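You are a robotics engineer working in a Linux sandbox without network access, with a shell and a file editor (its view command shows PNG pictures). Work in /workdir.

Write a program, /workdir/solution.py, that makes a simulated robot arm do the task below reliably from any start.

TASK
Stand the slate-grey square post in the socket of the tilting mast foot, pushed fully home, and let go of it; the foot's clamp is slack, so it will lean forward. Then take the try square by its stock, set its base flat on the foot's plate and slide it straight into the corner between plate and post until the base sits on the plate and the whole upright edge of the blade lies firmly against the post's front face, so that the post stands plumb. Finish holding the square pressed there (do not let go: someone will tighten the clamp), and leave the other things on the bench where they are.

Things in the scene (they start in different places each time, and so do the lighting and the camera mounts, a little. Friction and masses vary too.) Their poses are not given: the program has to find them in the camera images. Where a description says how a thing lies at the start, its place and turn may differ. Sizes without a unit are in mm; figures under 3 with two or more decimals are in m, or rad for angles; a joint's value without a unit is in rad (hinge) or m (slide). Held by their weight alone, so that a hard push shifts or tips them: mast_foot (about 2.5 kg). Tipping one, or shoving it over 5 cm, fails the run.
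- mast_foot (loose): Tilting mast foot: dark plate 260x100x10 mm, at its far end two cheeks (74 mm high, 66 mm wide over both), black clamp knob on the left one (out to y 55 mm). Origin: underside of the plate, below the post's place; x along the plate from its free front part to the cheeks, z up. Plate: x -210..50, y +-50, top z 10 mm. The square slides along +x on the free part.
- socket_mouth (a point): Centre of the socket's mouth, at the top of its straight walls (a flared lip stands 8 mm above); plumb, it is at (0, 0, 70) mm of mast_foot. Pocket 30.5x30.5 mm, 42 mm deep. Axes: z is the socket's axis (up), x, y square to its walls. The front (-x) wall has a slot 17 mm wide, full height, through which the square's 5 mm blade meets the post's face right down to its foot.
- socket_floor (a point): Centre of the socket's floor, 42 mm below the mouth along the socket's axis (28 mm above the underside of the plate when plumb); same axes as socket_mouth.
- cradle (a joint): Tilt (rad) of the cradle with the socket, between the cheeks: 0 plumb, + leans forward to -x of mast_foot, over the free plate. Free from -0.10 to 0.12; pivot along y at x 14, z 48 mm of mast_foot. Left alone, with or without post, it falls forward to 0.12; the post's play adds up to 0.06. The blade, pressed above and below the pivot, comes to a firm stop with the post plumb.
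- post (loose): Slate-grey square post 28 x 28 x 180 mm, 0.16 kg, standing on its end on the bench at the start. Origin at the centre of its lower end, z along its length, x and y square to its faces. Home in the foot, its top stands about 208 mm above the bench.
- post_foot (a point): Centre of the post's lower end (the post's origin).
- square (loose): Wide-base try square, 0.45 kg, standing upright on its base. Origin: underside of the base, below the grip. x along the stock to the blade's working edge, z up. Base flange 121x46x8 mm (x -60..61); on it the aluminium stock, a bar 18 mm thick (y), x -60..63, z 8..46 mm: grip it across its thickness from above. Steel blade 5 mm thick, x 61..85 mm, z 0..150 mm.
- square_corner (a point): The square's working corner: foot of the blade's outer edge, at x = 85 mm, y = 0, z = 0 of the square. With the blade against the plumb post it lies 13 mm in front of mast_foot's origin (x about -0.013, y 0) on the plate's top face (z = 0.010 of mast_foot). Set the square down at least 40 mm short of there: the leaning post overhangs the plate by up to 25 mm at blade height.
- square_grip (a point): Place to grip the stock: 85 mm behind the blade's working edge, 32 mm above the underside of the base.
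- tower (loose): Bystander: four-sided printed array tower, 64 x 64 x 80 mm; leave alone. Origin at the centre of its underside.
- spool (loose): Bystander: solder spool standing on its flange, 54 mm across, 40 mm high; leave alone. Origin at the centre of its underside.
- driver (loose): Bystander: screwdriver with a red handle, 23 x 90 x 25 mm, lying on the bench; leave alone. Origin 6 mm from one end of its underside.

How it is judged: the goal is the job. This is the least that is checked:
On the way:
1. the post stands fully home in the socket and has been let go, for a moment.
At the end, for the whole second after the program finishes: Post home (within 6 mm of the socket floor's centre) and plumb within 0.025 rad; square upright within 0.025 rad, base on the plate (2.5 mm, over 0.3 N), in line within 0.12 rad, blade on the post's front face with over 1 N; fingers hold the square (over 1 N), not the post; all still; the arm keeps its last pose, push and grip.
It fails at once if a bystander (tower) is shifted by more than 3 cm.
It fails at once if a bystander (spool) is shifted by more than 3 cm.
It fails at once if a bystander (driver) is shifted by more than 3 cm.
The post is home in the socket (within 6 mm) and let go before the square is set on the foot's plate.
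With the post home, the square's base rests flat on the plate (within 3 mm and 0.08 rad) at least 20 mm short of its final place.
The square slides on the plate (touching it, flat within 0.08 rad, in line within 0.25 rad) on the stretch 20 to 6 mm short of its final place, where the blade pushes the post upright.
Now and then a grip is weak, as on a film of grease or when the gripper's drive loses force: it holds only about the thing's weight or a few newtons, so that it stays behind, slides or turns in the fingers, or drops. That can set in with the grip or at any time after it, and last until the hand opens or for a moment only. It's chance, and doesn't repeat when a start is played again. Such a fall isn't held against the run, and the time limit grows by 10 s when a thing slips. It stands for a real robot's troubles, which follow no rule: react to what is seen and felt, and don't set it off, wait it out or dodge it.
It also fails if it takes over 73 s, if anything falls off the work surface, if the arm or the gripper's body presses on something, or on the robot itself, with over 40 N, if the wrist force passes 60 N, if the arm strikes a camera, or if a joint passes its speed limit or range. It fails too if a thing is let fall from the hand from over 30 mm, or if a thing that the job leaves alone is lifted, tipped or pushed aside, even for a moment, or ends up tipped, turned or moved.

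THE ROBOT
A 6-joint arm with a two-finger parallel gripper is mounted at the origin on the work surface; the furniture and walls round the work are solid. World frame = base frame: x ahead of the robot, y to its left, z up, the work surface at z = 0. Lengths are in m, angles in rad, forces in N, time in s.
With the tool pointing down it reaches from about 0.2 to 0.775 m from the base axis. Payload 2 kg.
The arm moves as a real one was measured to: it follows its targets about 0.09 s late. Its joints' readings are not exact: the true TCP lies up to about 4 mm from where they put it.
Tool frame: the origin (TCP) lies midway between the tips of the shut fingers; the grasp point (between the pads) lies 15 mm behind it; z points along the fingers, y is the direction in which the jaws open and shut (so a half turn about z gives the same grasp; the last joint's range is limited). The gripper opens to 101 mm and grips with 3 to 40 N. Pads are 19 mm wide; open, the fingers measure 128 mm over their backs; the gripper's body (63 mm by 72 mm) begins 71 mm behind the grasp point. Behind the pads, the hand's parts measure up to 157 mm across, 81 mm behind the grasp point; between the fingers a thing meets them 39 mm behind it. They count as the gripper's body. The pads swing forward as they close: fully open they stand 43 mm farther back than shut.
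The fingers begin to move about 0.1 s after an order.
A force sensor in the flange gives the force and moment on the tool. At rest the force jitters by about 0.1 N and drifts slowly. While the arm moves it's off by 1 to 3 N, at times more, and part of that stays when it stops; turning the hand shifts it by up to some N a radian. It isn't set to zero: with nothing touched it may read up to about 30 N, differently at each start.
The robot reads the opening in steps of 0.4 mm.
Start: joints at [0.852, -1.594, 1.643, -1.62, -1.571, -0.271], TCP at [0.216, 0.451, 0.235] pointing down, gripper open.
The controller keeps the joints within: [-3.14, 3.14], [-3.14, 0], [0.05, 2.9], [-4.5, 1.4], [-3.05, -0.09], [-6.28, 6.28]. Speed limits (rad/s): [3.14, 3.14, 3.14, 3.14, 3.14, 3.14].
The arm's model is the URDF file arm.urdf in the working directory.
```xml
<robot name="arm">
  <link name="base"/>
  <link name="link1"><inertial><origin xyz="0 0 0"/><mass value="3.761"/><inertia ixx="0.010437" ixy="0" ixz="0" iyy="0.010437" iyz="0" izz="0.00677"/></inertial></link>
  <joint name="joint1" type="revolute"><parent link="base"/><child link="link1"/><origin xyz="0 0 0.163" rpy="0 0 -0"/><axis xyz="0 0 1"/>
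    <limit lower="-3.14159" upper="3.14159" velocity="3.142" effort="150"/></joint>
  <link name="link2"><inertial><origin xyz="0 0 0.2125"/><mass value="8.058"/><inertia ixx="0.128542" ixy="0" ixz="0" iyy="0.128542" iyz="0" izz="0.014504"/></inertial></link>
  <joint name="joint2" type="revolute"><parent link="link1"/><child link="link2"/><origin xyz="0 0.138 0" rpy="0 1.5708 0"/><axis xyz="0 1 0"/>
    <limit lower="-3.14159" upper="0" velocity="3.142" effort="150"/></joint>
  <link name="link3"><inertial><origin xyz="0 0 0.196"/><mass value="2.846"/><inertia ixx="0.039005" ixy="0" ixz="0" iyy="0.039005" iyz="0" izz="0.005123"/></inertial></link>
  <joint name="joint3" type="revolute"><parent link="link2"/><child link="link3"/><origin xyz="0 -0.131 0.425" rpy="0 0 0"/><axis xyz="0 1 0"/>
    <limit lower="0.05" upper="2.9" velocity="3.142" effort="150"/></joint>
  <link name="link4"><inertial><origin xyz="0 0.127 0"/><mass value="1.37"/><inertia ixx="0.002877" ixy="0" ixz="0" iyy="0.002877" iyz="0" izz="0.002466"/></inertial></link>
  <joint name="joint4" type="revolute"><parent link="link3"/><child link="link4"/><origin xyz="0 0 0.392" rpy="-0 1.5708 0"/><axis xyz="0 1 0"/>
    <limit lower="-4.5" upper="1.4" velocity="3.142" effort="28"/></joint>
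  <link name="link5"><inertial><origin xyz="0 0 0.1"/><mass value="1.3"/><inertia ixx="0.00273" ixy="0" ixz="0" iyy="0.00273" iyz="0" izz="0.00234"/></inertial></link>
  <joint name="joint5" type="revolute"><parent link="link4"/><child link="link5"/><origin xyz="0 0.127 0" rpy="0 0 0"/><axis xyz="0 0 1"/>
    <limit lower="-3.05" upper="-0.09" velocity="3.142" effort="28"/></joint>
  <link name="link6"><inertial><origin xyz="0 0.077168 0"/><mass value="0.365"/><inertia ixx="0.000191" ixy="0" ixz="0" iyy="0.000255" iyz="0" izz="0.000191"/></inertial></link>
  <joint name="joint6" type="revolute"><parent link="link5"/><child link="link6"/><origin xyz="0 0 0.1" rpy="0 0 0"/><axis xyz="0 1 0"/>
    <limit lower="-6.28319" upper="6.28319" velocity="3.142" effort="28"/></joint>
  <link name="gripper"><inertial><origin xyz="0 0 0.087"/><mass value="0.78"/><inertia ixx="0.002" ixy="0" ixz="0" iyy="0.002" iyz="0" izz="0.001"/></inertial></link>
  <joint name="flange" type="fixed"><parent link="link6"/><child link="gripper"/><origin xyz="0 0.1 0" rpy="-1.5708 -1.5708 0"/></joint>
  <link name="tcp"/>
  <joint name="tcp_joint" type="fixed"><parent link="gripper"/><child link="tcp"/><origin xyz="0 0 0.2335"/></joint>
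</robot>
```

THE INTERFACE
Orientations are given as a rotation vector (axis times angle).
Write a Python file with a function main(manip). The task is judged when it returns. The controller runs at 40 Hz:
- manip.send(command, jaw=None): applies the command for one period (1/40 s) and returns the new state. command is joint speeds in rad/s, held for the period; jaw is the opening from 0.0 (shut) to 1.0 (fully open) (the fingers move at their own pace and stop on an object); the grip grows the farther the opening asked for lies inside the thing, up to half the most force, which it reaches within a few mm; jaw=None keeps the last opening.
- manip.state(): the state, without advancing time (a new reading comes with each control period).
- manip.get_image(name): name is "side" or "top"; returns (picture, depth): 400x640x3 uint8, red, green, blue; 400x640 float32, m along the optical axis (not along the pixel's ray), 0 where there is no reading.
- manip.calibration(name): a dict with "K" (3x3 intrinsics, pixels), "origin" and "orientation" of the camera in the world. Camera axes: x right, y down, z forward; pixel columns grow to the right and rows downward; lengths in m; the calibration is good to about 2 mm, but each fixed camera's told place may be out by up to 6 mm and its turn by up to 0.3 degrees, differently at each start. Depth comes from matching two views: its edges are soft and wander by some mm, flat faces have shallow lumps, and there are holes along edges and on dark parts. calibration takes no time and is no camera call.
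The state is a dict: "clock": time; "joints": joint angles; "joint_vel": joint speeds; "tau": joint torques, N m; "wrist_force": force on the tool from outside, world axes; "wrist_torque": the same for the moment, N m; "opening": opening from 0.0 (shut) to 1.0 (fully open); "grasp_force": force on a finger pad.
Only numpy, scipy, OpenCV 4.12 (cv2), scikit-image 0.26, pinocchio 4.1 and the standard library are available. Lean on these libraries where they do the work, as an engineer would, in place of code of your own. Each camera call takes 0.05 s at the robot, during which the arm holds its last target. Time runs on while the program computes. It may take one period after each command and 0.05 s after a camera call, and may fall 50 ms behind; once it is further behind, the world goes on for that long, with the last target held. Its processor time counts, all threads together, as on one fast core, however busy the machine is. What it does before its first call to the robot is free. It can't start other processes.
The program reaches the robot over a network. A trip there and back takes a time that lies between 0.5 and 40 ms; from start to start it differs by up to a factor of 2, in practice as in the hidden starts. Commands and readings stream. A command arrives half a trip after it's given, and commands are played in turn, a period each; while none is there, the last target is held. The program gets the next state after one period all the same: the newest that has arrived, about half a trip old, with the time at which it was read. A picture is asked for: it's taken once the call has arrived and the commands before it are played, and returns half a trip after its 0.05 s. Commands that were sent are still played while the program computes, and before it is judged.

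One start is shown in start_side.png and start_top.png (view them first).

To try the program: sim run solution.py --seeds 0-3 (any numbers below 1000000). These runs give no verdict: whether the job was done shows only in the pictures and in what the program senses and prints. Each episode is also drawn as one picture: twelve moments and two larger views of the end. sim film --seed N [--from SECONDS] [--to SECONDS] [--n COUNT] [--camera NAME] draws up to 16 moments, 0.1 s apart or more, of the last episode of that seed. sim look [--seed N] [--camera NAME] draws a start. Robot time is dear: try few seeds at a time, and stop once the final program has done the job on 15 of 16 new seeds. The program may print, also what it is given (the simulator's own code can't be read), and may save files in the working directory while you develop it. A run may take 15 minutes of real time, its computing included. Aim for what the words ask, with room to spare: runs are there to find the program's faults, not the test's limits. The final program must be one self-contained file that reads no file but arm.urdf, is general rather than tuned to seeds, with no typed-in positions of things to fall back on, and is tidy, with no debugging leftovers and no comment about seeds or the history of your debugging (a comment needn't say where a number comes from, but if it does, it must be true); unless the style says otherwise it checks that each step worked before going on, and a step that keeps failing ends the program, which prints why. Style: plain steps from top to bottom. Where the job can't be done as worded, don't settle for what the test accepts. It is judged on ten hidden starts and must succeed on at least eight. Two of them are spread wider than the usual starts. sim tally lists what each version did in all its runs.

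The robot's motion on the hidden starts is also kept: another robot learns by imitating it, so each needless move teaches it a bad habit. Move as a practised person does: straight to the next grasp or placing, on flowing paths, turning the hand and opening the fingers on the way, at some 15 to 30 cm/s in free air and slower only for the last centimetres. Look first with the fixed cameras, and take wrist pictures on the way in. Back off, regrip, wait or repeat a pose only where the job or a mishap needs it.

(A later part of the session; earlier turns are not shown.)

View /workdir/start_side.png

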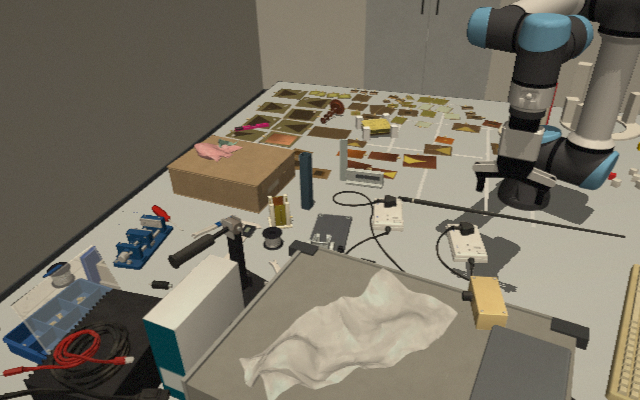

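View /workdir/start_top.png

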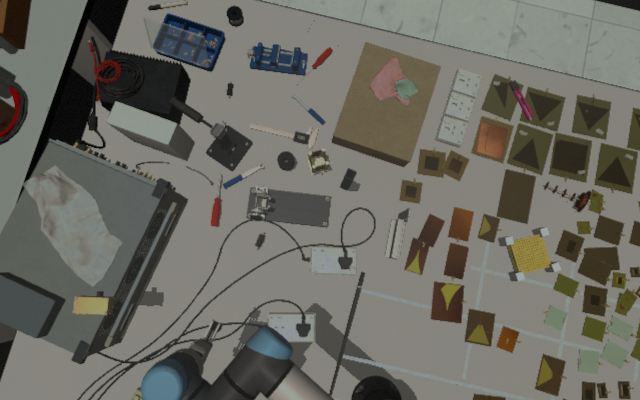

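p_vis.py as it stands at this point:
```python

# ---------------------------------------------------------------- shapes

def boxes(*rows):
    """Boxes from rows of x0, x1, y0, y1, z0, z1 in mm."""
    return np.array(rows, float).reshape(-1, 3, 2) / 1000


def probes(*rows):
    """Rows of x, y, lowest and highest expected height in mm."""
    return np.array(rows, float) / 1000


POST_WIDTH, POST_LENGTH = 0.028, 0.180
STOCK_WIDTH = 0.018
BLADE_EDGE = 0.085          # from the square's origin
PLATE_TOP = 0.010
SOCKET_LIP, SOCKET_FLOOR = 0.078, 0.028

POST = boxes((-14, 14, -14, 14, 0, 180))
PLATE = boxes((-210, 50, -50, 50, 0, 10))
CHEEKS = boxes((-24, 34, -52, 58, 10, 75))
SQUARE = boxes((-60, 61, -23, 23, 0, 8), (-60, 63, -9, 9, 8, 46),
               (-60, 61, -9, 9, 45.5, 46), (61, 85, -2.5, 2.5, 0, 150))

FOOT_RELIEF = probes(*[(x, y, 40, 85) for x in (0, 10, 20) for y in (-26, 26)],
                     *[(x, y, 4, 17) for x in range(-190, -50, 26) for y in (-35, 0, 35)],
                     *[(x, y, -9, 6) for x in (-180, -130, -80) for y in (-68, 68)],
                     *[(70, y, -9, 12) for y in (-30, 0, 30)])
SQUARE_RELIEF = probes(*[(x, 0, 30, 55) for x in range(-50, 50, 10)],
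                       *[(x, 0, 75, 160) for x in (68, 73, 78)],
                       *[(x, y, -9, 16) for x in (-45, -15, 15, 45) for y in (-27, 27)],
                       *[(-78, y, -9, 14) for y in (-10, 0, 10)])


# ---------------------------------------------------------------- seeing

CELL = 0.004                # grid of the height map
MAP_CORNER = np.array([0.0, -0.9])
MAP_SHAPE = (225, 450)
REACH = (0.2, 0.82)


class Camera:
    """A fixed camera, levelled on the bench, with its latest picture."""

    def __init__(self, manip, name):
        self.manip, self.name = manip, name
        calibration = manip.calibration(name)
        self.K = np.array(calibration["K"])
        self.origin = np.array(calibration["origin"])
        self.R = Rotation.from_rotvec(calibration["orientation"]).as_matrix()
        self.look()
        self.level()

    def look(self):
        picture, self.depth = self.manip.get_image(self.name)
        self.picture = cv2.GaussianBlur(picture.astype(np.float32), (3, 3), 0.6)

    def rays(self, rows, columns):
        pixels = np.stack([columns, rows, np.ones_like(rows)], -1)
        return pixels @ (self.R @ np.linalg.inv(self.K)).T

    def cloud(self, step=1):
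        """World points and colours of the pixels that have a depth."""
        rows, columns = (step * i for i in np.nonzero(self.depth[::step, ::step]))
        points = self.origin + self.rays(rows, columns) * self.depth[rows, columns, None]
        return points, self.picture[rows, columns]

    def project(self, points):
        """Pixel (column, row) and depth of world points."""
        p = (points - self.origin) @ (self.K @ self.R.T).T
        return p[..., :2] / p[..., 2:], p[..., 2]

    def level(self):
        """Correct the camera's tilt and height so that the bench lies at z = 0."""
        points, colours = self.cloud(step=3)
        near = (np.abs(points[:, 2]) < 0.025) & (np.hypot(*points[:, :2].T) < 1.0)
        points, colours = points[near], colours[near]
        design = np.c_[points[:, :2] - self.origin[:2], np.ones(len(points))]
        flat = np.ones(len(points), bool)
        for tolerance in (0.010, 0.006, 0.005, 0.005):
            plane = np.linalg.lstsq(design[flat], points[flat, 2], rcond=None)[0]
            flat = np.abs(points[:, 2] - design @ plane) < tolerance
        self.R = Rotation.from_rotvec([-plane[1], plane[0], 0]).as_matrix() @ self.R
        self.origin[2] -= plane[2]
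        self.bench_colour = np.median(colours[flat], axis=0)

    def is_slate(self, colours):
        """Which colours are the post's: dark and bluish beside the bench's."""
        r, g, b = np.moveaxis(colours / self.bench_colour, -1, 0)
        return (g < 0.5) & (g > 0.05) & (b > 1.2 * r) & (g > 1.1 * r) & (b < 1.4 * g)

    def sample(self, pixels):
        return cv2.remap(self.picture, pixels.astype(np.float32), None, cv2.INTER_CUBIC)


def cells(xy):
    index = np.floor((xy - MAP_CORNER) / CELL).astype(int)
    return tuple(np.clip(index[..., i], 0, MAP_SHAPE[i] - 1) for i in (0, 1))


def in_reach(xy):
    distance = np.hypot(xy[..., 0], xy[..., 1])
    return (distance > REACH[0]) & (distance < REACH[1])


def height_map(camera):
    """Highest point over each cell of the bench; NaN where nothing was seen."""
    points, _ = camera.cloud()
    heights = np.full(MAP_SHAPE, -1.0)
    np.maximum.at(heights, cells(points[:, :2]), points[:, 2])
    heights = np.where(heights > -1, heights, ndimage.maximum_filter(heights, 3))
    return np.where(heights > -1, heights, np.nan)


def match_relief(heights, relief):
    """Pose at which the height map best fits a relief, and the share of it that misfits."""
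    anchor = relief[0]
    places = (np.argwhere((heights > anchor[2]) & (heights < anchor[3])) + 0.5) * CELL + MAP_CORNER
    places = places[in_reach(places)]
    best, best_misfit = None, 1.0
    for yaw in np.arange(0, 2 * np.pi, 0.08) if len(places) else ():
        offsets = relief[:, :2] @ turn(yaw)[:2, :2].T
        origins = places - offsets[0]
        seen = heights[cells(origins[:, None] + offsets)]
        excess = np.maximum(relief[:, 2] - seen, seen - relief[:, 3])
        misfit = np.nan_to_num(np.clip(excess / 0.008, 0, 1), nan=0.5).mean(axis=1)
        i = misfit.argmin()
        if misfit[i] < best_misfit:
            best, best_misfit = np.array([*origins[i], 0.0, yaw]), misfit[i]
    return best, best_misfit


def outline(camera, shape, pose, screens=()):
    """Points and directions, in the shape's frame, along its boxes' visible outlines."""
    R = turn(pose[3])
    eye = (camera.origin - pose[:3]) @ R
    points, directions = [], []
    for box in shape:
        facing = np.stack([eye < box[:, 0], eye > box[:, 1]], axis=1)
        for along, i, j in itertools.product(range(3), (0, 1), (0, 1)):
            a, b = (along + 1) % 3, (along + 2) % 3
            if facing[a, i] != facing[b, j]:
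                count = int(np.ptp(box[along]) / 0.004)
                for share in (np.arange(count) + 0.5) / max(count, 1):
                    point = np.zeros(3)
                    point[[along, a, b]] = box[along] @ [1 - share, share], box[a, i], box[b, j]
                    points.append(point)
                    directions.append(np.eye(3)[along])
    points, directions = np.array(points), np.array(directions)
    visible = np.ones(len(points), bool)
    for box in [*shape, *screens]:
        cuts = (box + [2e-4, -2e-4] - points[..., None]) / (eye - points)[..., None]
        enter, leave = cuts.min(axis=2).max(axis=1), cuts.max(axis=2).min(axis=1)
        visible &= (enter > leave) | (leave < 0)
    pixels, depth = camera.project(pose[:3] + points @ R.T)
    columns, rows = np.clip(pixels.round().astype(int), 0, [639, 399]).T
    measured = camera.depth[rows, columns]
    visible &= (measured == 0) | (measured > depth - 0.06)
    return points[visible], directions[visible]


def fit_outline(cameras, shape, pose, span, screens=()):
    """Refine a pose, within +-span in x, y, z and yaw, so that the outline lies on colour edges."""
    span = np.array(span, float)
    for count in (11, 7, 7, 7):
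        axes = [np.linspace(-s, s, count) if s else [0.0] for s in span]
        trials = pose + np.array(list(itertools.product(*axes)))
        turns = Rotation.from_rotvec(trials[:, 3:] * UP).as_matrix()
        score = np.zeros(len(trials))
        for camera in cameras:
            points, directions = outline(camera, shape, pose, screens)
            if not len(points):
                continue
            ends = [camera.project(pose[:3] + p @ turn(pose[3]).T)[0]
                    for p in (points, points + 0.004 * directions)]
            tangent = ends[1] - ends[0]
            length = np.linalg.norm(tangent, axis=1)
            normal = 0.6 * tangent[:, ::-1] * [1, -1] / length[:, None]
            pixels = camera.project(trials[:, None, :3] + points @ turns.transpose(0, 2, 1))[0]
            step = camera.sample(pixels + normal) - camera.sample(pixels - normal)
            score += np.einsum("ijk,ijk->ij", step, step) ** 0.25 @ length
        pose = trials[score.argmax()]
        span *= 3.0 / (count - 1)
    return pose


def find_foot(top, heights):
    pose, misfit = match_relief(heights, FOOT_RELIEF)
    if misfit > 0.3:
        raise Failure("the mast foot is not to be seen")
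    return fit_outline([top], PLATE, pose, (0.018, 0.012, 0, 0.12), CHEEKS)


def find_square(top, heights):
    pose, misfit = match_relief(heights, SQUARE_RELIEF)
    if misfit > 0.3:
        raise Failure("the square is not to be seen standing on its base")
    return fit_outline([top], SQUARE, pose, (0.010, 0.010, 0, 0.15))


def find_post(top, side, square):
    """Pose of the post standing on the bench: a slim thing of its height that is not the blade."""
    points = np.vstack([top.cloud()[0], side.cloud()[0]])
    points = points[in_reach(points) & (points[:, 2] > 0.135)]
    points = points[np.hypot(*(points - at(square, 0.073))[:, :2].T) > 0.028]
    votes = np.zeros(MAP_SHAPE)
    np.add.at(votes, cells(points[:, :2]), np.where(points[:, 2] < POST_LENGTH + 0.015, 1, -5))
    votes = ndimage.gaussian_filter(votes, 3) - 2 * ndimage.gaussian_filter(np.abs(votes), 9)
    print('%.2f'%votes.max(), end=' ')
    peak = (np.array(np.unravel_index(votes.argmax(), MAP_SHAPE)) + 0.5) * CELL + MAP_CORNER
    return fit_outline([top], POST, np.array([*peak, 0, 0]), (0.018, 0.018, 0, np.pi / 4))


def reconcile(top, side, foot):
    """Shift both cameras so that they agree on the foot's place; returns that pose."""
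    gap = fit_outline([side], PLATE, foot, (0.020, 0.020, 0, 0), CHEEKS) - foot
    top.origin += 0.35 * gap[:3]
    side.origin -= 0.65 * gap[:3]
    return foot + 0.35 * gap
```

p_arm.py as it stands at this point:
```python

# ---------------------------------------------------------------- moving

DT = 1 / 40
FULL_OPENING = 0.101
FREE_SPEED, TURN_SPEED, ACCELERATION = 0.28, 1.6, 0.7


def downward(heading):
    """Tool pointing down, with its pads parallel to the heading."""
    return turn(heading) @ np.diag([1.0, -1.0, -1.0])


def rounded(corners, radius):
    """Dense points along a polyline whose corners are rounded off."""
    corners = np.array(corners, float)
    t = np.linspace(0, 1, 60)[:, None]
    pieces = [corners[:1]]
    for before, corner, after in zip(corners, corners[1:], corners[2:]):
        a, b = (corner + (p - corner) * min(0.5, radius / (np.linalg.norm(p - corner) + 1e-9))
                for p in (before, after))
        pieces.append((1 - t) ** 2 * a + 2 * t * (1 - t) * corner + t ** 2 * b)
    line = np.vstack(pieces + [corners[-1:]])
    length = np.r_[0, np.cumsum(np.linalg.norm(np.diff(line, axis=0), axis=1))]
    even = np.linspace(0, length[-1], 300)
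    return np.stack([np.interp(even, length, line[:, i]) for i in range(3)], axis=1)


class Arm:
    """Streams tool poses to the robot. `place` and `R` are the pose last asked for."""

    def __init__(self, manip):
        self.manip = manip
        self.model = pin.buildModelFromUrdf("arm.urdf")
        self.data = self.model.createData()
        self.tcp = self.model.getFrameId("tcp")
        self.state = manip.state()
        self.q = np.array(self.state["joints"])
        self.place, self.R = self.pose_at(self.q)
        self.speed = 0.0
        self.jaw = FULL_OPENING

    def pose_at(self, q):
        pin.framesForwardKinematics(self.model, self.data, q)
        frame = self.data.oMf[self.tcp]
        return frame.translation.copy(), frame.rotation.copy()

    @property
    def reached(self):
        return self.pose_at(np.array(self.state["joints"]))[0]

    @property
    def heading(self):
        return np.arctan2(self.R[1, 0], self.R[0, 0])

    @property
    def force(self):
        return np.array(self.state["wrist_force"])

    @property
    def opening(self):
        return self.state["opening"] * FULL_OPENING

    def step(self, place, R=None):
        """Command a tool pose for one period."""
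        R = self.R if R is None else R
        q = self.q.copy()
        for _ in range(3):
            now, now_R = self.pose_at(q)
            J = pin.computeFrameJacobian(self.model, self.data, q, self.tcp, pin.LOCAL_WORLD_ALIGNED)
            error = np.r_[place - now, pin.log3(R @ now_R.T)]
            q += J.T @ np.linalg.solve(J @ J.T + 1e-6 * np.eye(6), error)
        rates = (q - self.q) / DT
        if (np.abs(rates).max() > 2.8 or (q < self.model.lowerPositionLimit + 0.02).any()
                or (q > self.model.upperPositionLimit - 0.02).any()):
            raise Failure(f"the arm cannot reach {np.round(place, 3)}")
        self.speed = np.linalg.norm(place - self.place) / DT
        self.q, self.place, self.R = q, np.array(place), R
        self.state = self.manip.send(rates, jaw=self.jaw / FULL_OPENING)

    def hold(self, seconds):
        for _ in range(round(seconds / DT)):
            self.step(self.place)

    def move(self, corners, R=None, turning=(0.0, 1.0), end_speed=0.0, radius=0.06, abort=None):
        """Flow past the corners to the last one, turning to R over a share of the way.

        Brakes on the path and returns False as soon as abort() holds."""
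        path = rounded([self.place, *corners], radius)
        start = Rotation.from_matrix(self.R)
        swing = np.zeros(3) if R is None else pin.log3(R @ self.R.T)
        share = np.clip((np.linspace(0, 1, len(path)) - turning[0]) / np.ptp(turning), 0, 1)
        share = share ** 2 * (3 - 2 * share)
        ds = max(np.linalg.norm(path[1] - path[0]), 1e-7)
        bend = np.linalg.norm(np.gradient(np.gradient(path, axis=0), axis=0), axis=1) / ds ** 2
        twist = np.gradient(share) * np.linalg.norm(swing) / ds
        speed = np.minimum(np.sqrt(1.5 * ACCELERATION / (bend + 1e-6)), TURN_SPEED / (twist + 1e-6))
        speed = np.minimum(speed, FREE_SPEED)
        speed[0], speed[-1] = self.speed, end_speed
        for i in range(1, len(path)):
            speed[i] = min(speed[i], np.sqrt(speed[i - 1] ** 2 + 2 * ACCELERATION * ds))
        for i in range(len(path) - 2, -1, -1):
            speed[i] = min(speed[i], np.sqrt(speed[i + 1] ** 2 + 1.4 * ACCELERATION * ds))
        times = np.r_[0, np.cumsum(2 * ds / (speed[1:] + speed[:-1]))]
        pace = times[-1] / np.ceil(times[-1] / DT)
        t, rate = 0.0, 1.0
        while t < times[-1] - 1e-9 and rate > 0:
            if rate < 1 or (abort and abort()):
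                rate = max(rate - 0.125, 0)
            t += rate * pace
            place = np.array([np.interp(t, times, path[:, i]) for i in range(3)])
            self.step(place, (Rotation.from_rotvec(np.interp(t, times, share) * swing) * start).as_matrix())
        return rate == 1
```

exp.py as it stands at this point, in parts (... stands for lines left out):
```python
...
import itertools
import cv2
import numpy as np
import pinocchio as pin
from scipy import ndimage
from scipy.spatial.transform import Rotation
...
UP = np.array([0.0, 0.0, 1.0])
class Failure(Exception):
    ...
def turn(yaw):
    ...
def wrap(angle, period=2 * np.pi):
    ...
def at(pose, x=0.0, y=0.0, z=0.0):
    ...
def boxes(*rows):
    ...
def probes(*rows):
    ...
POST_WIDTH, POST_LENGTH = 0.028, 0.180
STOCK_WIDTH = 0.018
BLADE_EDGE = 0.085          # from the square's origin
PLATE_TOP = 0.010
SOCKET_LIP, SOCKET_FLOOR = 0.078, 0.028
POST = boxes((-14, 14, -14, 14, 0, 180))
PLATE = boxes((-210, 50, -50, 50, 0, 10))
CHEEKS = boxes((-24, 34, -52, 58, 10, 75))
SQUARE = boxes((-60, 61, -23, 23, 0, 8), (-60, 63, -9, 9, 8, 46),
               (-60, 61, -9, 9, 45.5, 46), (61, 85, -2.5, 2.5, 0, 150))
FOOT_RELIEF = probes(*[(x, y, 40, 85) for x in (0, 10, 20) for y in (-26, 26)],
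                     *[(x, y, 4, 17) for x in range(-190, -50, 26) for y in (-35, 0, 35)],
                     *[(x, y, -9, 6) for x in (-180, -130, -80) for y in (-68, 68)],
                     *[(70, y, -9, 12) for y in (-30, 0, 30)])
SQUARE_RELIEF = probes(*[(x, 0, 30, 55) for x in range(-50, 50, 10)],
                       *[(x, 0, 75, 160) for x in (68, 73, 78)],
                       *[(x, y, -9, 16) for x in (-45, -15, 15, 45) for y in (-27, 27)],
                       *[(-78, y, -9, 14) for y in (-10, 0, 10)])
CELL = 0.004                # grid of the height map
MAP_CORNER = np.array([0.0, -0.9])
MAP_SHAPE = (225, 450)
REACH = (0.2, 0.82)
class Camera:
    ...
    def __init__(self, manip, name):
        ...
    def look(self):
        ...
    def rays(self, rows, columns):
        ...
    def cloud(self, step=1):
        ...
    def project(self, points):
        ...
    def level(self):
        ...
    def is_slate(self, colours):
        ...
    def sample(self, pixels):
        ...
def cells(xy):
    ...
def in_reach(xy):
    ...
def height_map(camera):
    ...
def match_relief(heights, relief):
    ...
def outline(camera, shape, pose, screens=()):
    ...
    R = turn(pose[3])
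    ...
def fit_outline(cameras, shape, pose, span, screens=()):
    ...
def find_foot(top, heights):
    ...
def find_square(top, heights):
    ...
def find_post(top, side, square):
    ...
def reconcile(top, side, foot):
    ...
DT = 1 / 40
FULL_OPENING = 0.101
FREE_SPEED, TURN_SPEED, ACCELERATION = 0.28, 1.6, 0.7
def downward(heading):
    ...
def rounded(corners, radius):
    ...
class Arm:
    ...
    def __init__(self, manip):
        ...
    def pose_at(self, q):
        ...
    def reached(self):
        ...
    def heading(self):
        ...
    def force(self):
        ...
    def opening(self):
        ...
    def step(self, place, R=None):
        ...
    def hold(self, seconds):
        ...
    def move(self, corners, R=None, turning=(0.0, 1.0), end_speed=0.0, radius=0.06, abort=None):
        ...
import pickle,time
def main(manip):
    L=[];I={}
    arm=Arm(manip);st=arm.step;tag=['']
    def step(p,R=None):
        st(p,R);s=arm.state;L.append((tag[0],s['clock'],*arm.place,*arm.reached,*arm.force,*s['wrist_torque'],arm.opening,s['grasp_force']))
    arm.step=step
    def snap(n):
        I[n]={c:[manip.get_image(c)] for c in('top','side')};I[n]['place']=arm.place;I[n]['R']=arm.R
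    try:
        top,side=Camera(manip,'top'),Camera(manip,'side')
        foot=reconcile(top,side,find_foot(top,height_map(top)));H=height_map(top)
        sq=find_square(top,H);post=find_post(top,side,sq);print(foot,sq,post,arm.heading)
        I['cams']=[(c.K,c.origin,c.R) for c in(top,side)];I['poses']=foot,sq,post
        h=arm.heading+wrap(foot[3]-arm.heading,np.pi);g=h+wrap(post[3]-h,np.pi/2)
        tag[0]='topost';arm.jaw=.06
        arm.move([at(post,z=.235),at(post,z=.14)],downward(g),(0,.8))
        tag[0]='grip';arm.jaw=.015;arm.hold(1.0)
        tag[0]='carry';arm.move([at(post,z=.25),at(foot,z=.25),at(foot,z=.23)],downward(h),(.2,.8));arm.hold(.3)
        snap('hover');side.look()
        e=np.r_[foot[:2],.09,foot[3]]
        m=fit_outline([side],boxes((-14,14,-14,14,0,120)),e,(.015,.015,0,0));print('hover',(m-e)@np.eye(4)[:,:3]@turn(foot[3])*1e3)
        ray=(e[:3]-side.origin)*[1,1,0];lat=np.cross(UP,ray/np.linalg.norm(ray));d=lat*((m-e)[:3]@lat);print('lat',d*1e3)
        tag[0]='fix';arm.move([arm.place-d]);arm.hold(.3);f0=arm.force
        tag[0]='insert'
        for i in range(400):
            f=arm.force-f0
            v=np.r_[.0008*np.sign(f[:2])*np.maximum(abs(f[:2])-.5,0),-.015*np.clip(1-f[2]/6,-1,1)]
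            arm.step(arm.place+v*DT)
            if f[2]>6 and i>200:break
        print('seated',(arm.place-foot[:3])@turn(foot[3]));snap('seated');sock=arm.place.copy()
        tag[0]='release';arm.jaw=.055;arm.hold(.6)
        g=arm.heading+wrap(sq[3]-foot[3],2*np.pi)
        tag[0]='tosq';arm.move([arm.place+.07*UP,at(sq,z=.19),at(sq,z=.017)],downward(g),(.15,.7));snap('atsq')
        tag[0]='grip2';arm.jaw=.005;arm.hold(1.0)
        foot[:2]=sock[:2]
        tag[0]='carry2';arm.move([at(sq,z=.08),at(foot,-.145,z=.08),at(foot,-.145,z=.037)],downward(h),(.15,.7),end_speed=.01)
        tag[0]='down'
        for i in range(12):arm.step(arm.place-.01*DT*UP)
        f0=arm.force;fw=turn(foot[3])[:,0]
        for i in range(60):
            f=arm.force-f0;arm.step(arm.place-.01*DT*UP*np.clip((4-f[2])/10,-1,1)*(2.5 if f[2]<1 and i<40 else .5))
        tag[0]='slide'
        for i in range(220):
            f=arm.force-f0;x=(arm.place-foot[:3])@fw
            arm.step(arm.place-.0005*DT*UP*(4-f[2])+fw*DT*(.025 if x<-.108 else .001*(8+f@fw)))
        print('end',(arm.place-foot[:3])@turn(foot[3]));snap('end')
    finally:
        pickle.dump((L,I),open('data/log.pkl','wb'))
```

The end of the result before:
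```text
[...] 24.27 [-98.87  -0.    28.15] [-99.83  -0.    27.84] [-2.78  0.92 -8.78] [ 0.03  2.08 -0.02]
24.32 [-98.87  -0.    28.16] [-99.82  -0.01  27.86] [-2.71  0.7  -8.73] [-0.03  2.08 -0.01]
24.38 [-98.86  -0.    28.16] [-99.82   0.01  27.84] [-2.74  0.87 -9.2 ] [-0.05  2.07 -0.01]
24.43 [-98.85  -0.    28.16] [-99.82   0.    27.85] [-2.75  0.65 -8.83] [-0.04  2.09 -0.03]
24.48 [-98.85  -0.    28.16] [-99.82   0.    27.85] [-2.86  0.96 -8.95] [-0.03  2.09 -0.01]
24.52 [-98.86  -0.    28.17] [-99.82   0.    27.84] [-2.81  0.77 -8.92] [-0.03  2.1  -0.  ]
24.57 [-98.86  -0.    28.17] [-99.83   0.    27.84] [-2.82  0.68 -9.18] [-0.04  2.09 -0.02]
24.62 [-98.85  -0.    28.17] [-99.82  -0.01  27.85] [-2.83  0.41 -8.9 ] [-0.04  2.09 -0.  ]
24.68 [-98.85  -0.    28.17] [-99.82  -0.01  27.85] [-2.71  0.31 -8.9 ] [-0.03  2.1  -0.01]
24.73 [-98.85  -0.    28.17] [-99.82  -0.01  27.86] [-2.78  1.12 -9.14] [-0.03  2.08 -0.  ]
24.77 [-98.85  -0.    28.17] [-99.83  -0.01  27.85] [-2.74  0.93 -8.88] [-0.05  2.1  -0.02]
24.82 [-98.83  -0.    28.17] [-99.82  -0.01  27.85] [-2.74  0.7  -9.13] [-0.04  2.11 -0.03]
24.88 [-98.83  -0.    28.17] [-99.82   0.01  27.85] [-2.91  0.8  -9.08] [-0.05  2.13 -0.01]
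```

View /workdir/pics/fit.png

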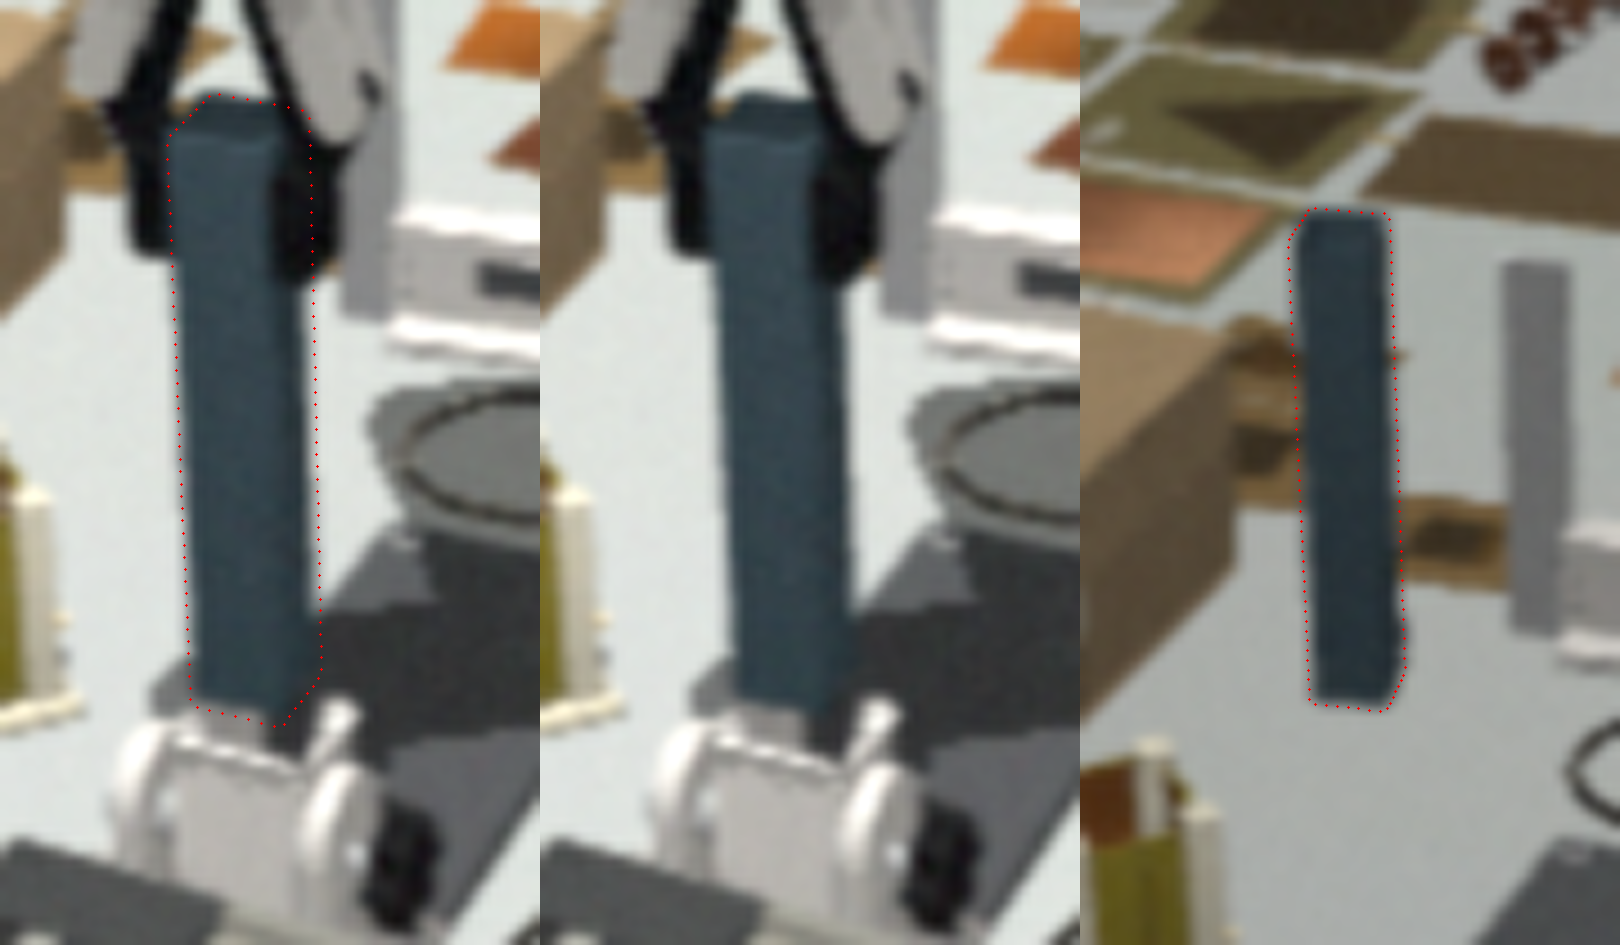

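```bash
cd /workdir; python - <<'E'
s=open('p_head.py').read()
s=s[:s.index('def at(')]+'''def make_pose(place, yaw=0.0, pitch=0.0):
    """A pose is x, y, z, yaw and then pitch about the thing's own y axis."""
    return np.array([*place, yaw, pitch])


def axes(pose):
    return Rotation.from_euler("ZY", pose[..., 3:]).as_matrix()


def at(pose, x=0.0, y=0.0, z=0.0):
    """World place of a point given in a pose's frame."""
    return pose[:3] + axes(pose) @ [x, y, z]


def within(pose, points):
    """World points in a pose's frame."""
    return (points - pose[:3]) @ axes(pose)

'''
open('p_head.py','w').write(s)
s=open('p_vis.py').read()
s=s.replace('''POST = boxes((-14, 14, -14, 14, 0, 180))
PLATE = boxes((-210, 50, -50, 50, 0, 10))''','''# The dark things are drawn a little small: the bright bench bleeds over their edges.
POST = boxes((-13.2, 13.2, -13.2, 13.2, 0.8, 179.2))
PLATE = boxes((-209.4, 49.4, -49.4, 49.4, 0, 10))''')
s=s.replace("(x, 0, 30, 55)","(x, 0, 30, 62)").replace("(x, 0, 75, 160)","(x, 0, 75, 215)").replace("(x, y, -9, 16)","(x, y, -9, 22)").replace("(-78, y, -9, 14)","(-78, y, -9, 20)")
s=s.replace("np.array([*origins[i], 0.0, yaw])","make_pose([*origins[i], 0.0], yaw)")
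s=s.replace("R = turn(pose[3])\n","R = axes(pose)\n")
a=s.index('def fit_outline');b=s.index('            points, directions = outline(')
s=s[:a]+'''def leeway(x=0.0, y=0.0, z=0.0, yaw=0.0, pitch=0.0):
    """Rows of pose changes for fit_outline to try, one for each figure given."""
    span = np.array([x, y, z, yaw, pitch])
    return np.diag(span)[span > 0]


def fit_outline(cameras, shape, pose, span, screens=()):
    """Refine a pose, by up to +- each row of span, so that the outline lies on colour edges."""
    for count in (11, 7, 7, 7):
        shares = np.array(list(itertools.product(np.linspace(-1, 1, count), repeat=len(span))))
        trials = pose + shares @ span
        turns = axes(trials)
        score = np.zeros(len(trials))
        for camera in cameras:
'''+s[b:]
s=s.replace("p @ turn(pose[3]).T","p @ axes(pose).T").replace("span *= 3.0 / (count - 1)","span = span * 3.0 / (count - 1)")
a=s.index('    def is_slate');b=s.index('    def sample');s=s[:a]+s[b:]
s=s[:s.index('def find_foot')]+'''def find_foot(top, side):
    """Pose of the mast foot. Both cameras are shifted so that they agree on it."""
    foot, misfit = match_relief(height_map(top), FOOT_RELIEF)
    if misfit > 0.3:
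        raise Failure("the mast foot is not to be seen")
    foot = fit_outline([top], PLATE, foot, leeway(x=0.016, y=0.016, yaw=0.12), CHEEKS)
    gap = fit_outline([side], PLATE, foot, leeway(x=0.02, y=0.02), CHEEKS) - foot
    top.origin += 0.35 * gap[:3]
    side.origin -= 0.65 * gap[:3]
    return foot + 0.35 * gap


def ground_under(foot, place):
    """Height of what a thing at this place stands on: the plate or the bench."""
    x, y, _ = within(foot, place)
    return PLATE_TOP if -0.21 < x < 0.05 and abs(y) < 0.05 else 0.0


def find_square(top, foot):
    square, misfit = match_relief(height_map(top), SQUARE_RELIEF)
    if misfit > 0.25:
        raise Failure("the square is not to be seen standing on its base")
    square[2] = ground_under(foot, square[:3])
    return fit_outline([top], SQUARE, square, leeway(x=0.01, y=0.01, yaw=0.15))


def find_standing_post(top, side, foot, square):
    """Pose of a slim thing of the post's height that is not the blade, or None."""
    points = np.vstack([top.cloud()[0], side.cloud()[0]])
    points = points[in_reach(points) & (points[:, 2] > 0.135)]
    points = points[np.hypot(*(points - at(square, x=0.073))[:, :2].T) > 0.028]
    votes = np.zeros(MAP_SHAPE)
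    np.add.at(votes, cells(points[:, :2]), np.where(points[:, 2] < POST_LENGTH + 0.02, 1, -5))
    votes = ndimage.gaussian_filter(votes, 3) - 2 * ndimage.gaussian_filter(np.abs(votes), 9)
    if votes.max() < 0.3:
        return None
    post = make_pose([*cell_centres(np.unravel_index(votes.argmax(), MAP_SHAPE)), 0.0])
    post[2] = ground_under(foot, post[:3])
    return fit_outline([top], POST, post, leeway(x=0.018, y=0.018, yaw=np.pi / 4))


def post_is_home(top, side, foot):
    """Whether the pictures show the post leaning in the socket, down on its floor."""
    home = make_pose(at(foot, x=0.003, z=SOCKET_FLOOR), foot[3], -0.15)
    points = within(home, np.vstack([top.cloud()[0], side.cloud()[0]]))
    if np.sum((np.hypot(*points[:, :2].T) < 0.03) & (np.abs(points[:, 2] - 0.14) < 0.04)) < 40:
        return False
    upper = POST + boxes((0, 0, 0, 0, 70, 0))
    seen = fit_outline([top, side], upper, home + make_pose(0.012 * UP), leeway(z=0.02, pitch=0.1))
    print("home?", np.round(seen - home, 4))
    return seen[2] - home[2] < 0.006


def carrying_height(heights, start, end, radius):
    """Height that clears what stands within a radius of the way, leaving out the start."""
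    centres = cell_centres(np.moveaxis(np.indices(MAP_SHAPE), 0, -1)) - start[:2]
    way = (end - start)[:2]
    along = np.clip(centres @ way / (way @ way + 1e-9), 0, 1)
    swept = np.linalg.norm(centres - along[..., None] * way, axis=-1) < radius
    swept &= np.linalg.norm(centres, axis=-1) > radius + 0.01
    return np.nan_to_num(heights[swept]).max(initial=0.0) + 0.02
'''
s=s.replace('''def in_reach''','''def cell_centres(index):
    return (np.asarray(index) + 0.5) * CELL + MAP_CORNER


def in_reach''').replace("(np.argwhere((heights > anchor[2]) & (heights < anchor[3])) + 0.5) * CELL + MAP_CORNER","cell_centres(np.argwhere((heights > anchor[2]) & (heights < anchor[3])))")
open('p_vis.py','w').write(s)
E
cat > p_main.py <<'E'

# ---------------------------------------------------------------- the job

TRIES = 4
POST_GRIP = 0.140           # the TCP's height above the post's lower end
SQUARE_GRIP = 0.017         # the TCP's height above the square's base
PAD_CENTRE = 0.015          # behind the TCP
SQUARE_HOME = -POST_WIDTH / 2 + 0.001 - BLADE_EDGE      # the square's final x on the foot
RUN_UP = 0.045              # the square is set down this far short of it
PLATE_LOAD = 6.0            # N between base and plate, the square's own weight included
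BLADE_PUSH = 5.5            # N beyond the sliding friction


def grip(arm, width, meanwhile=None):
    """Close on a thing of known width."""
    arm.jaw = width - 0.010
    arm.hold(2 * DT)
    if meanwhile:
        meanwhile()
    for _ in range(40):
        arm.hold(DT)
        if arm.state["grasp_force"] > 12:
            break
    arm.hold(0.1)
    if abs(arm.opening - width) > 0.004 or arm.state["grasp_force"] < 10:
        raise Mishap(f"poor grip: {arm.opening * 1000:.0f} mm, {arm.state['grasp_force']:.0f} N")


def let_go(arm):
    arm.jaw = min(arm.opening + 0.030, FULL_OPENING)
    arm.hold(0.25)


def lost(arm):
    """Whether the fingers have closed on nothing."""
    return arm.opening < arm.jaw + 0.004


def travel(arm, corners, R=None, holding=False, **manner):
    """A free move that is given up if the hand runs on to something or loses its load."""
    limit = arm.force[2] + 10
    if not arm.move(corners, R, abort=lambda: arm.force[2] > limit or holding and lost(arm), **manner):
        raise Mishap("the load slipped out" if holding and lost(arm) else "the hand met something")


def stand_back(arm, top, side):
    """After a mishap: let go, rise out of the cameras' way and take new pictures."""
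    let_go(arm)
    above = np.r_[arm.place[:2], max(arm.place[2], 0.26)]
    aside = np.r_[above[:2] * 0.35 / np.hypot(*above[:2]), above[2]]
    arm.move([above, aside], downward(arm.heading), turning=(0.3, 1.0))
    top.look()
    side.look()


def take_post(arm, post, foot):
    """Grip the standing post near its top, by the faces that will lie nearest to the cheeks."""
    heading = arm.heading + wrap(foot[3] - arm.heading, np.pi)
    heading += wrap(post[3] - heading, np.pi / 2)
    arm.jaw = 0.065
    travel(arm, [at(post, z=POST_LENGTH + 0.05), at(post, z=POST_GRIP)], downward(heading),
           turning=(0.0, 0.75), radius=0.07)
    grip(arm, POST_WIDTH)


def carry_post(arm, side, foot, heights):
    """Bring the post over the socket. Returns where its lower end is seen, from the TCP."""
    swing = wrap(arm.heading - foot[3], np.pi)
    hover = at(foot, z=SOCKET_LIP + 0.03 + POST_GRIP)
    level = max(hover[2], carrying_height(heights, arm.place, hover, 0.04) + POST_GRIP)
    corners = [np.r_[arm.place[:2], level], np.r_[hover[:2], level], hover]
    travel(arm, corners if level > hover[2] else corners[:2], downward(arm.heading - swing),
           holding=True, turning=(0.1, 0.9))
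    arm.hold(0.1)
    side.look()

    # The jaws centred the post on themselves while turned by `swing`, so an error of the
    # cameras shows along this one direction. A slip shows as a drop or a pitch.
    across = axes(foot) @ [-np.sin(swing), 1.0, 0.0]
    hang = POST_GRIP + PAD_CENTRE
    held = make_pose(hover + PAD_CENTRE * UP, foot[3])
    span = np.vstack([make_pose(0.012 * across), leeway(z=0.02, pitch=0.12)])
    seen = fit_outline([side], POST - [[0], [0], [hang]], held - make_pose(0.012 * UP), span)
    print("hover", np.round(within(held, seen[:3]) * 1000, 1), round(seen[4], 3), "swing", round(swing, 2))
    if abs(seen[2] - held[2]) < 0.004 and abs(seen[4]) < 0.04:
        seen = fit_outline([side], POST - [[0], [0], [hang]], held, span[:1])
    return at(seen, z=-hang) - hover


def push_post_down(arm, tip, goal):
    """Lower the post's end to the goal, yielding to the socket's walls, until it is stopped."""
    force0, torque0 = arm.rest_wrench()
    lever = 0.2335 - tip[2]
    aim = (goal - tip - arm.place)[:2]
    stopped = 0
    for _ in range(round(8 / DT)):
        load = arm.force[2] - force0[2]
        # The moment tells the sideways force at the post's end with less noise than the force does.
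        sideways = np.cross(UP, torque0 - arm.torque)[:2] / lever
        sideways -= np.clip(sideways, -0.4, 0.4)
        height = arm.place[2] + tip[2]
        left = height - goal[2]
        speed = np.interp(height, [goal[2] + 0.004, goal[2] + 0.016, 0.060, 0.068, 0.082, 0.10],
                          [0.012, 0.04, 0.04, 0.025, 0.025, 0.06])
        speed = min(speed, arm.speed + 0.01)
        if height < SOCKET_LIP + 0.006 and np.linalg.norm(aim) > 0.001:
            speed = 0.0
        shift = aim * min(0.25, 0.001 / (np.linalg.norm(aim) + 1e-9))
        aim = aim - shift
        sink = speed * np.clip((8.0 - load) / 6.0, -0.3, 1.0)
        arm.step(arm.place + np.r_[shift + 0.0012 * sideways * DT, -sink * DT])
        if lost(arm):
            raise Mishap("the post slipped out")
        stopped = stopped + 1 if load > 6.0 else 0
        if stopped > (4 if left < 0.004 else 20) or left < -0.02:
            break
    print("left", round(left * 1000, 1), "load", round(load, 1))
    return left < 0.004


def seat_post(arm, foot, tip):
    """Push the post home. The cameras know its place least well along the plate."""
    start = arm.place[2]
    for along in (0.0, 0.005, -0.006, 0.011, -0.012):
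        if push_post_down(arm, tip, at(foot, x=along - 0.0005, z=SOCKET_FLOOR)):
            return
        print("the post caught on the socket; trying beside")
        travel(arm, [np.r_[arm.place[:2], min(start, SOCKET_LIP + 0.012 - tip[2])]], holding=True)
        arm.hold(0.15)
    raise Failure("the post does not go into the socket")


def take_square(arm, square, foot, meanwhile=None):
    """Grip the stock from above, with the hand turned so that it need not turn far afterwards."""
    final = arm.heading + wrap(foot[3] - arm.heading, np.pi)
    heading = final + wrap(square[3] - foot[3])
    corners = [at(square, z=0.17), at(square, z=SQUARE_GRIP)]
    if arm.place[2] < 0.23:
        corners.insert(0, np.r_[arm.place[:2], 0.245])
    arm.jaw = 0.055
    travel(arm, corners, downward(heading), turning=(0.12, 0.7), radius=0.07)
    grip(arm, STOCK_WIDTH, meanwhile)


def set_square_down(arm, square, foot, heights):
    """Carry the square to the plate and lower it until it rests. Returns the free force reading."""
    rest = at(foot, x=SQUARE_HOME - RUN_UP, z=PLATE_TOP + SQUARE_GRIP)
    level = PLATE_TOP + 0.02
    if square[2] == 0:
        level = max(0.045, carrying_height(heights, arm.place, rest, 0.08))
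    print("level", level)
    level += SQUARE_GRIP
    swing = wrap(foot[3] - square[3])
    corners = [np.r_[arm.place[:2], level], np.r_[rest[:2], level], rest + 0.008 * UP]
    bare = arm.force[2]
    travel(arm, corners, downward(arm.heading + swing), holding=True, turning=(0.08, 0.85),
           end_speed=0.015, radius=0.04)
    readings = []
    while arm.place[2] > rest[2] + 0.005:
        arm.step(arm.place - 0.015 * DT * UP)
        readings.append(arm.force)
    free = np.mean(readings[-5:], axis=0)
    while arm.force[2] - free[2] < 2.5:
        if lost(arm) or arm.place[2] < rest[2] - 0.005:
            raise Mishap("the square did not meet the plate")
        arm.step(arm.place - 0.012 * DT * UP)
    print("touch", round((arm.reached[2] - rest[2]) * 1000, 1), "weight", round(bare - free[2], 1))
    if abs(arm.reached[2] - rest[2]) > 0.003:
        raise Mishap("the square has shifted in the fingers")
    return free


def press_square(arm, foot, free):
    """Slide the square along the plate to a firm stop against the post, and keep pushing."""
    forward, left = axes(foot)[:, 0], axes(foot)[:, 1]
    level = arm.reached[2]
    drag, firm, speed = [], 0, 0.0
    force = arm.force - free
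    for tick in range(round(8 / DT)):
        force += 0.5 * (arm.force - free - force)
        short = SQUARE_HOME - within(foot, arm.place)[0]
        if 0.024 < short < 0.038:
            drag.append(-force @ forward)
        push = -force @ forward - (np.clip(np.median(drag), 0, 4) if drag else 0)
        wanted = np.interp(short, [0.008, 0.02], [0.010, 0.04]) if tick > 8 else 0.0
        if short < 0.02:
            wanted *= np.clip((BLADE_PUSH - push) / 7.0, -0.3, 1.0)
        speed = min(wanted, speed + 0.005)
        rise = 0.0003 * (force[2] - PLATE_LOAD)
        arm.step(arm.place + DT * (speed * forward + rise * UP))
        if lost(arm) or short < -0.010 or abs(arm.reached[2] - level) > 0.0025:
            raise Mishap("the square slipped in the fingers")
        if push > 15:
            raise Mishap("the square ran into something")
        settled = abs(push - BLADE_PUSH) < 1.0 and abs(force[2] - PLATE_LOAD) < 2.0
        firm = firm + 1 if settled else 0
        if firm > 16:
            print("short", round(short * 1000, 1), "drag", round(np.median(drag), 1), np.round(force @ axes(foot), 1))
            if short > 0.010:
                raise Mishap("the square stopped short of the post")
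            return
    raise Mishap("the square came to no firm stop")


def do_job(manip):
    arm = Arm(manip)
    top, side = Camera(manip, "top"), Camera(manip, "side")
    foot = find_foot(top, side)
    square = find_square(top, foot)
    heights = height_map(top)

    # 1. Stand the post in the socket and let go of it.
    for _ in range(TRIES):
        try:
            post = find_standing_post(top, side, foot, square)
            if post is None:
                raise Failure("the post is not to be seen standing")
            take_post(arm, post, foot)
            tip = carry_post(arm, side, foot, heights)
            seat_post(arm, foot, tip)
        except Mishap as mishap:
            print("post:", mishap)
            stand_back(arm, top, side)
            if post_is_home(top, side, foot):
                break
            continue
        # The seated post shows where the arm finds the plate's centre line.
        error = axes(foot)[:, 1] * within(foot, arm.place)[1]
        print("seated", np.round(within(foot, arm.place) * 1000, 1))
        for place in (foot[:3], square[:3], top.origin, side.origin):
            place += error
        let_go(arm)
        break
    else:
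        raise Failure("the post could not be stood in the socket")

    def check_post():
        nonlocal heights
        top.look()
        side.look()
        if not post_is_home(top, side, foot):
            raise Failure("the post is not home in the socket")

    # 2. Set the square on the plate and press it against the post.
    heights[np.linalg.norm(cell_centres(np.moveaxis(np.indices(MAP_SHAPE), 0, -1)) - post[:2], axis=-1) < 0.04] = 0
    for _ in range(TRIES):
        try:
            take_square(arm, square, foot, meanwhile=check_post)
            free = set_square_down(arm, square, foot, heights)
            press_square(arm, foot, free)
            return
        except Mishap as mishap:
            print("square:", mishap)
            stand_back(arm, top, side)
            square = find_square(top, foot)
    raise Failure("the square could not be pressed against the post")


def main(manip):
    try:
        do_job(manip)
        print("done: holding the square against the post")
    except Failure as failure:
        print("stopped:", failure)
E
python - <<'E'
s=open('p_head.py').read()
s=s.replace('''def turn(''','''class Mishap(Exception):
    """Something went wrong that letting go and looking again may put right."""


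def turn(''');open('p_head.py','w').write(s)
s=open('p_arm.py').read()
s=s.replace('''    @property
    def opening''','''    @property
    def torque(self):
        return np.array(self.state["wrist_torque"])

    @property
    def opening''').replace('''    def move(self''','''    def rest_wrench(self):
        """Mean force and moment over a moment at rest."""
        readings = []
        for _ in range(3):
            self.step(self.place)
            readings.append([self.force, self.torque])
        return np.mean(readings, axis=0)

    def move(self''');open('p_arm.py','w').write(s)
E
cat > harness.py <<'E'

# ---- recording harness (development only)
import pickle as _pk, sys as _sys, builtins as _b
_main=main
def main(manip):
    L=[];I={'imgs':[],'cal':{n:manip.calibration(n) for n in('top','side')}};A=[]
    class W:
        state=manip.state;calibration=manip.calibration
        def get_image(s,n):
            r=manip.get_image(n);I['imgs'].append((manip.state()['clock'],n,r));return r
        def send(s,c,jaw=None):
            f=_sys._getframe(1);arm=f.f_locals['self'];names=[]
            while f: names.append(f.f_code.co_name);f=f.f_back
            tag=names[names.index('do_job')-1]
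            if 'INJECT' in globals(): jaw=INJECT(tag,arm,jaw)
            st=manip.send(c,jaw=jaw)
            L.append((tag,st['clock'],*arm.place,*arm.reached,*st['wrist_force'],*st['wrist_torque'],st['opening']*.101,st['grasp_force']));return st
    globals()['print']=lambda *a:_b.print('%.1f'%manip.state()['clock'],*a)
    try:_main(W())
    finally:
        for _ in range(0): pass
        _pk.dump((L,I),open('data/log.pkl','wb'))
E
cat > go.sh <<'E'
cat p_head.py p_vis.py p_arm.py p_main.py > solution.py
cat solution.py harness.py $INJ > exp.py
for s in "$@"; do sim run exp.py --seeds $s-$s | grep -v -e '^1 run' -e printed: | sed 's/(forces.*limit)//'; mv data/log.pkl data/L$s.pkl; done
E
bash go.sh 1 2 3 4
```

```text
seed 1: stopped at 0.00 s: the program stopped with an error, or used up its computing time (0.0 s)
  peaks : {'wrist_N': 0.0, 'joint_speed': 0.0}
    Traceback (most recent call last):
      File "/workdir/exp.py", line 711, in main
        try:_main(W())
            ~~~~~^^^^^
      File "/workdir/exp.py", line 689, in main
        do_job(manip)
        ~~~~~~^^^^^^^
      File "/workdir/exp.py", line 634, in do_job
        arm = Arm(manip)
      File "/workdir/exp.py", line 340, in __init__
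        self.state = manip.state()
                     ~~~~~~~~~~~^^
    TypeError: make.<locals>.<lambda>() takes 0 positional arguments but 1 was given
seed 2: stopped at 0.00 s: the program stopped with an error, or used up its computing time (0.0 s)
  peaks : {'wrist_N': 0.0, 'joint_speed': 0.0}
    Traceback (most recent call last):
      File "/workdir/exp.py", line 711, in main
        try:_main(W())
            ~~~~~^^^^^
      File "/workdir/exp.py", line 689, in main
        do_job(manip)
        ~~~~~~^^^^^^^
      File "/workdir/exp.py", line 634, in do_job
        arm = Arm(manip)
      File "/workdir/exp.py", line 340, in __init__
        self.state = manip.state()
                     ~~~~~~~~~~~^^
    TypeError: make.<locals>.<lambda>() takes 0 positional arguments but 1 was given
seed 3: stopped at 0.00 s: the program stopped with an error, or used up its computing time (0.0 s)
  peaks : {'wrist_N': 0.0, 'joint_speed': 0.0}
    Traceback (most recent call last):
      File "/workdir/exp.py", line 711, in main
        try:_main(W())
            ~~~~~^^^^^
      File "/workdir/exp.py", line 689, in main
        do_job(manip)
        ~~~~~~^^^^^^^
      File "/workdir/exp.py", line 634, in do_job
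        arm = Arm(manip)
      File "/workdir/exp.py", line 340, in __init__
        self.state = manip.state()
                     ~~~~~~~~~~~^^
    TypeError: make.<locals>.<lambda>() takes 0 positional arguments but 1 was given
seed 4: stopped at 0.00 s: the program stopped with an error, or used up its computing time (0.0 s)
  peaks : {'wrist_N': 0.0, 'joint_speed': 0.0}
    Traceback (most recent call last):
      File "/workdir/exp.py", line 711, in main
        try:_main(W())
            ~~~~~^^^^^
      File "/workdir/exp.py", line 689, in main
        do_job(manip)
        ~~~~~~^^^^^^^
      File "/workdir/exp.py", line 634, in do_job
        arm = Arm(manip)
      File "/workdir/exp.py", line 340, in __init__
        self.state = manip.state()
                     ~~~~~~~~~~~^^
    TypeError: make.<locals>.<lambda>() takes 0 positional arguments but 1 was given
```

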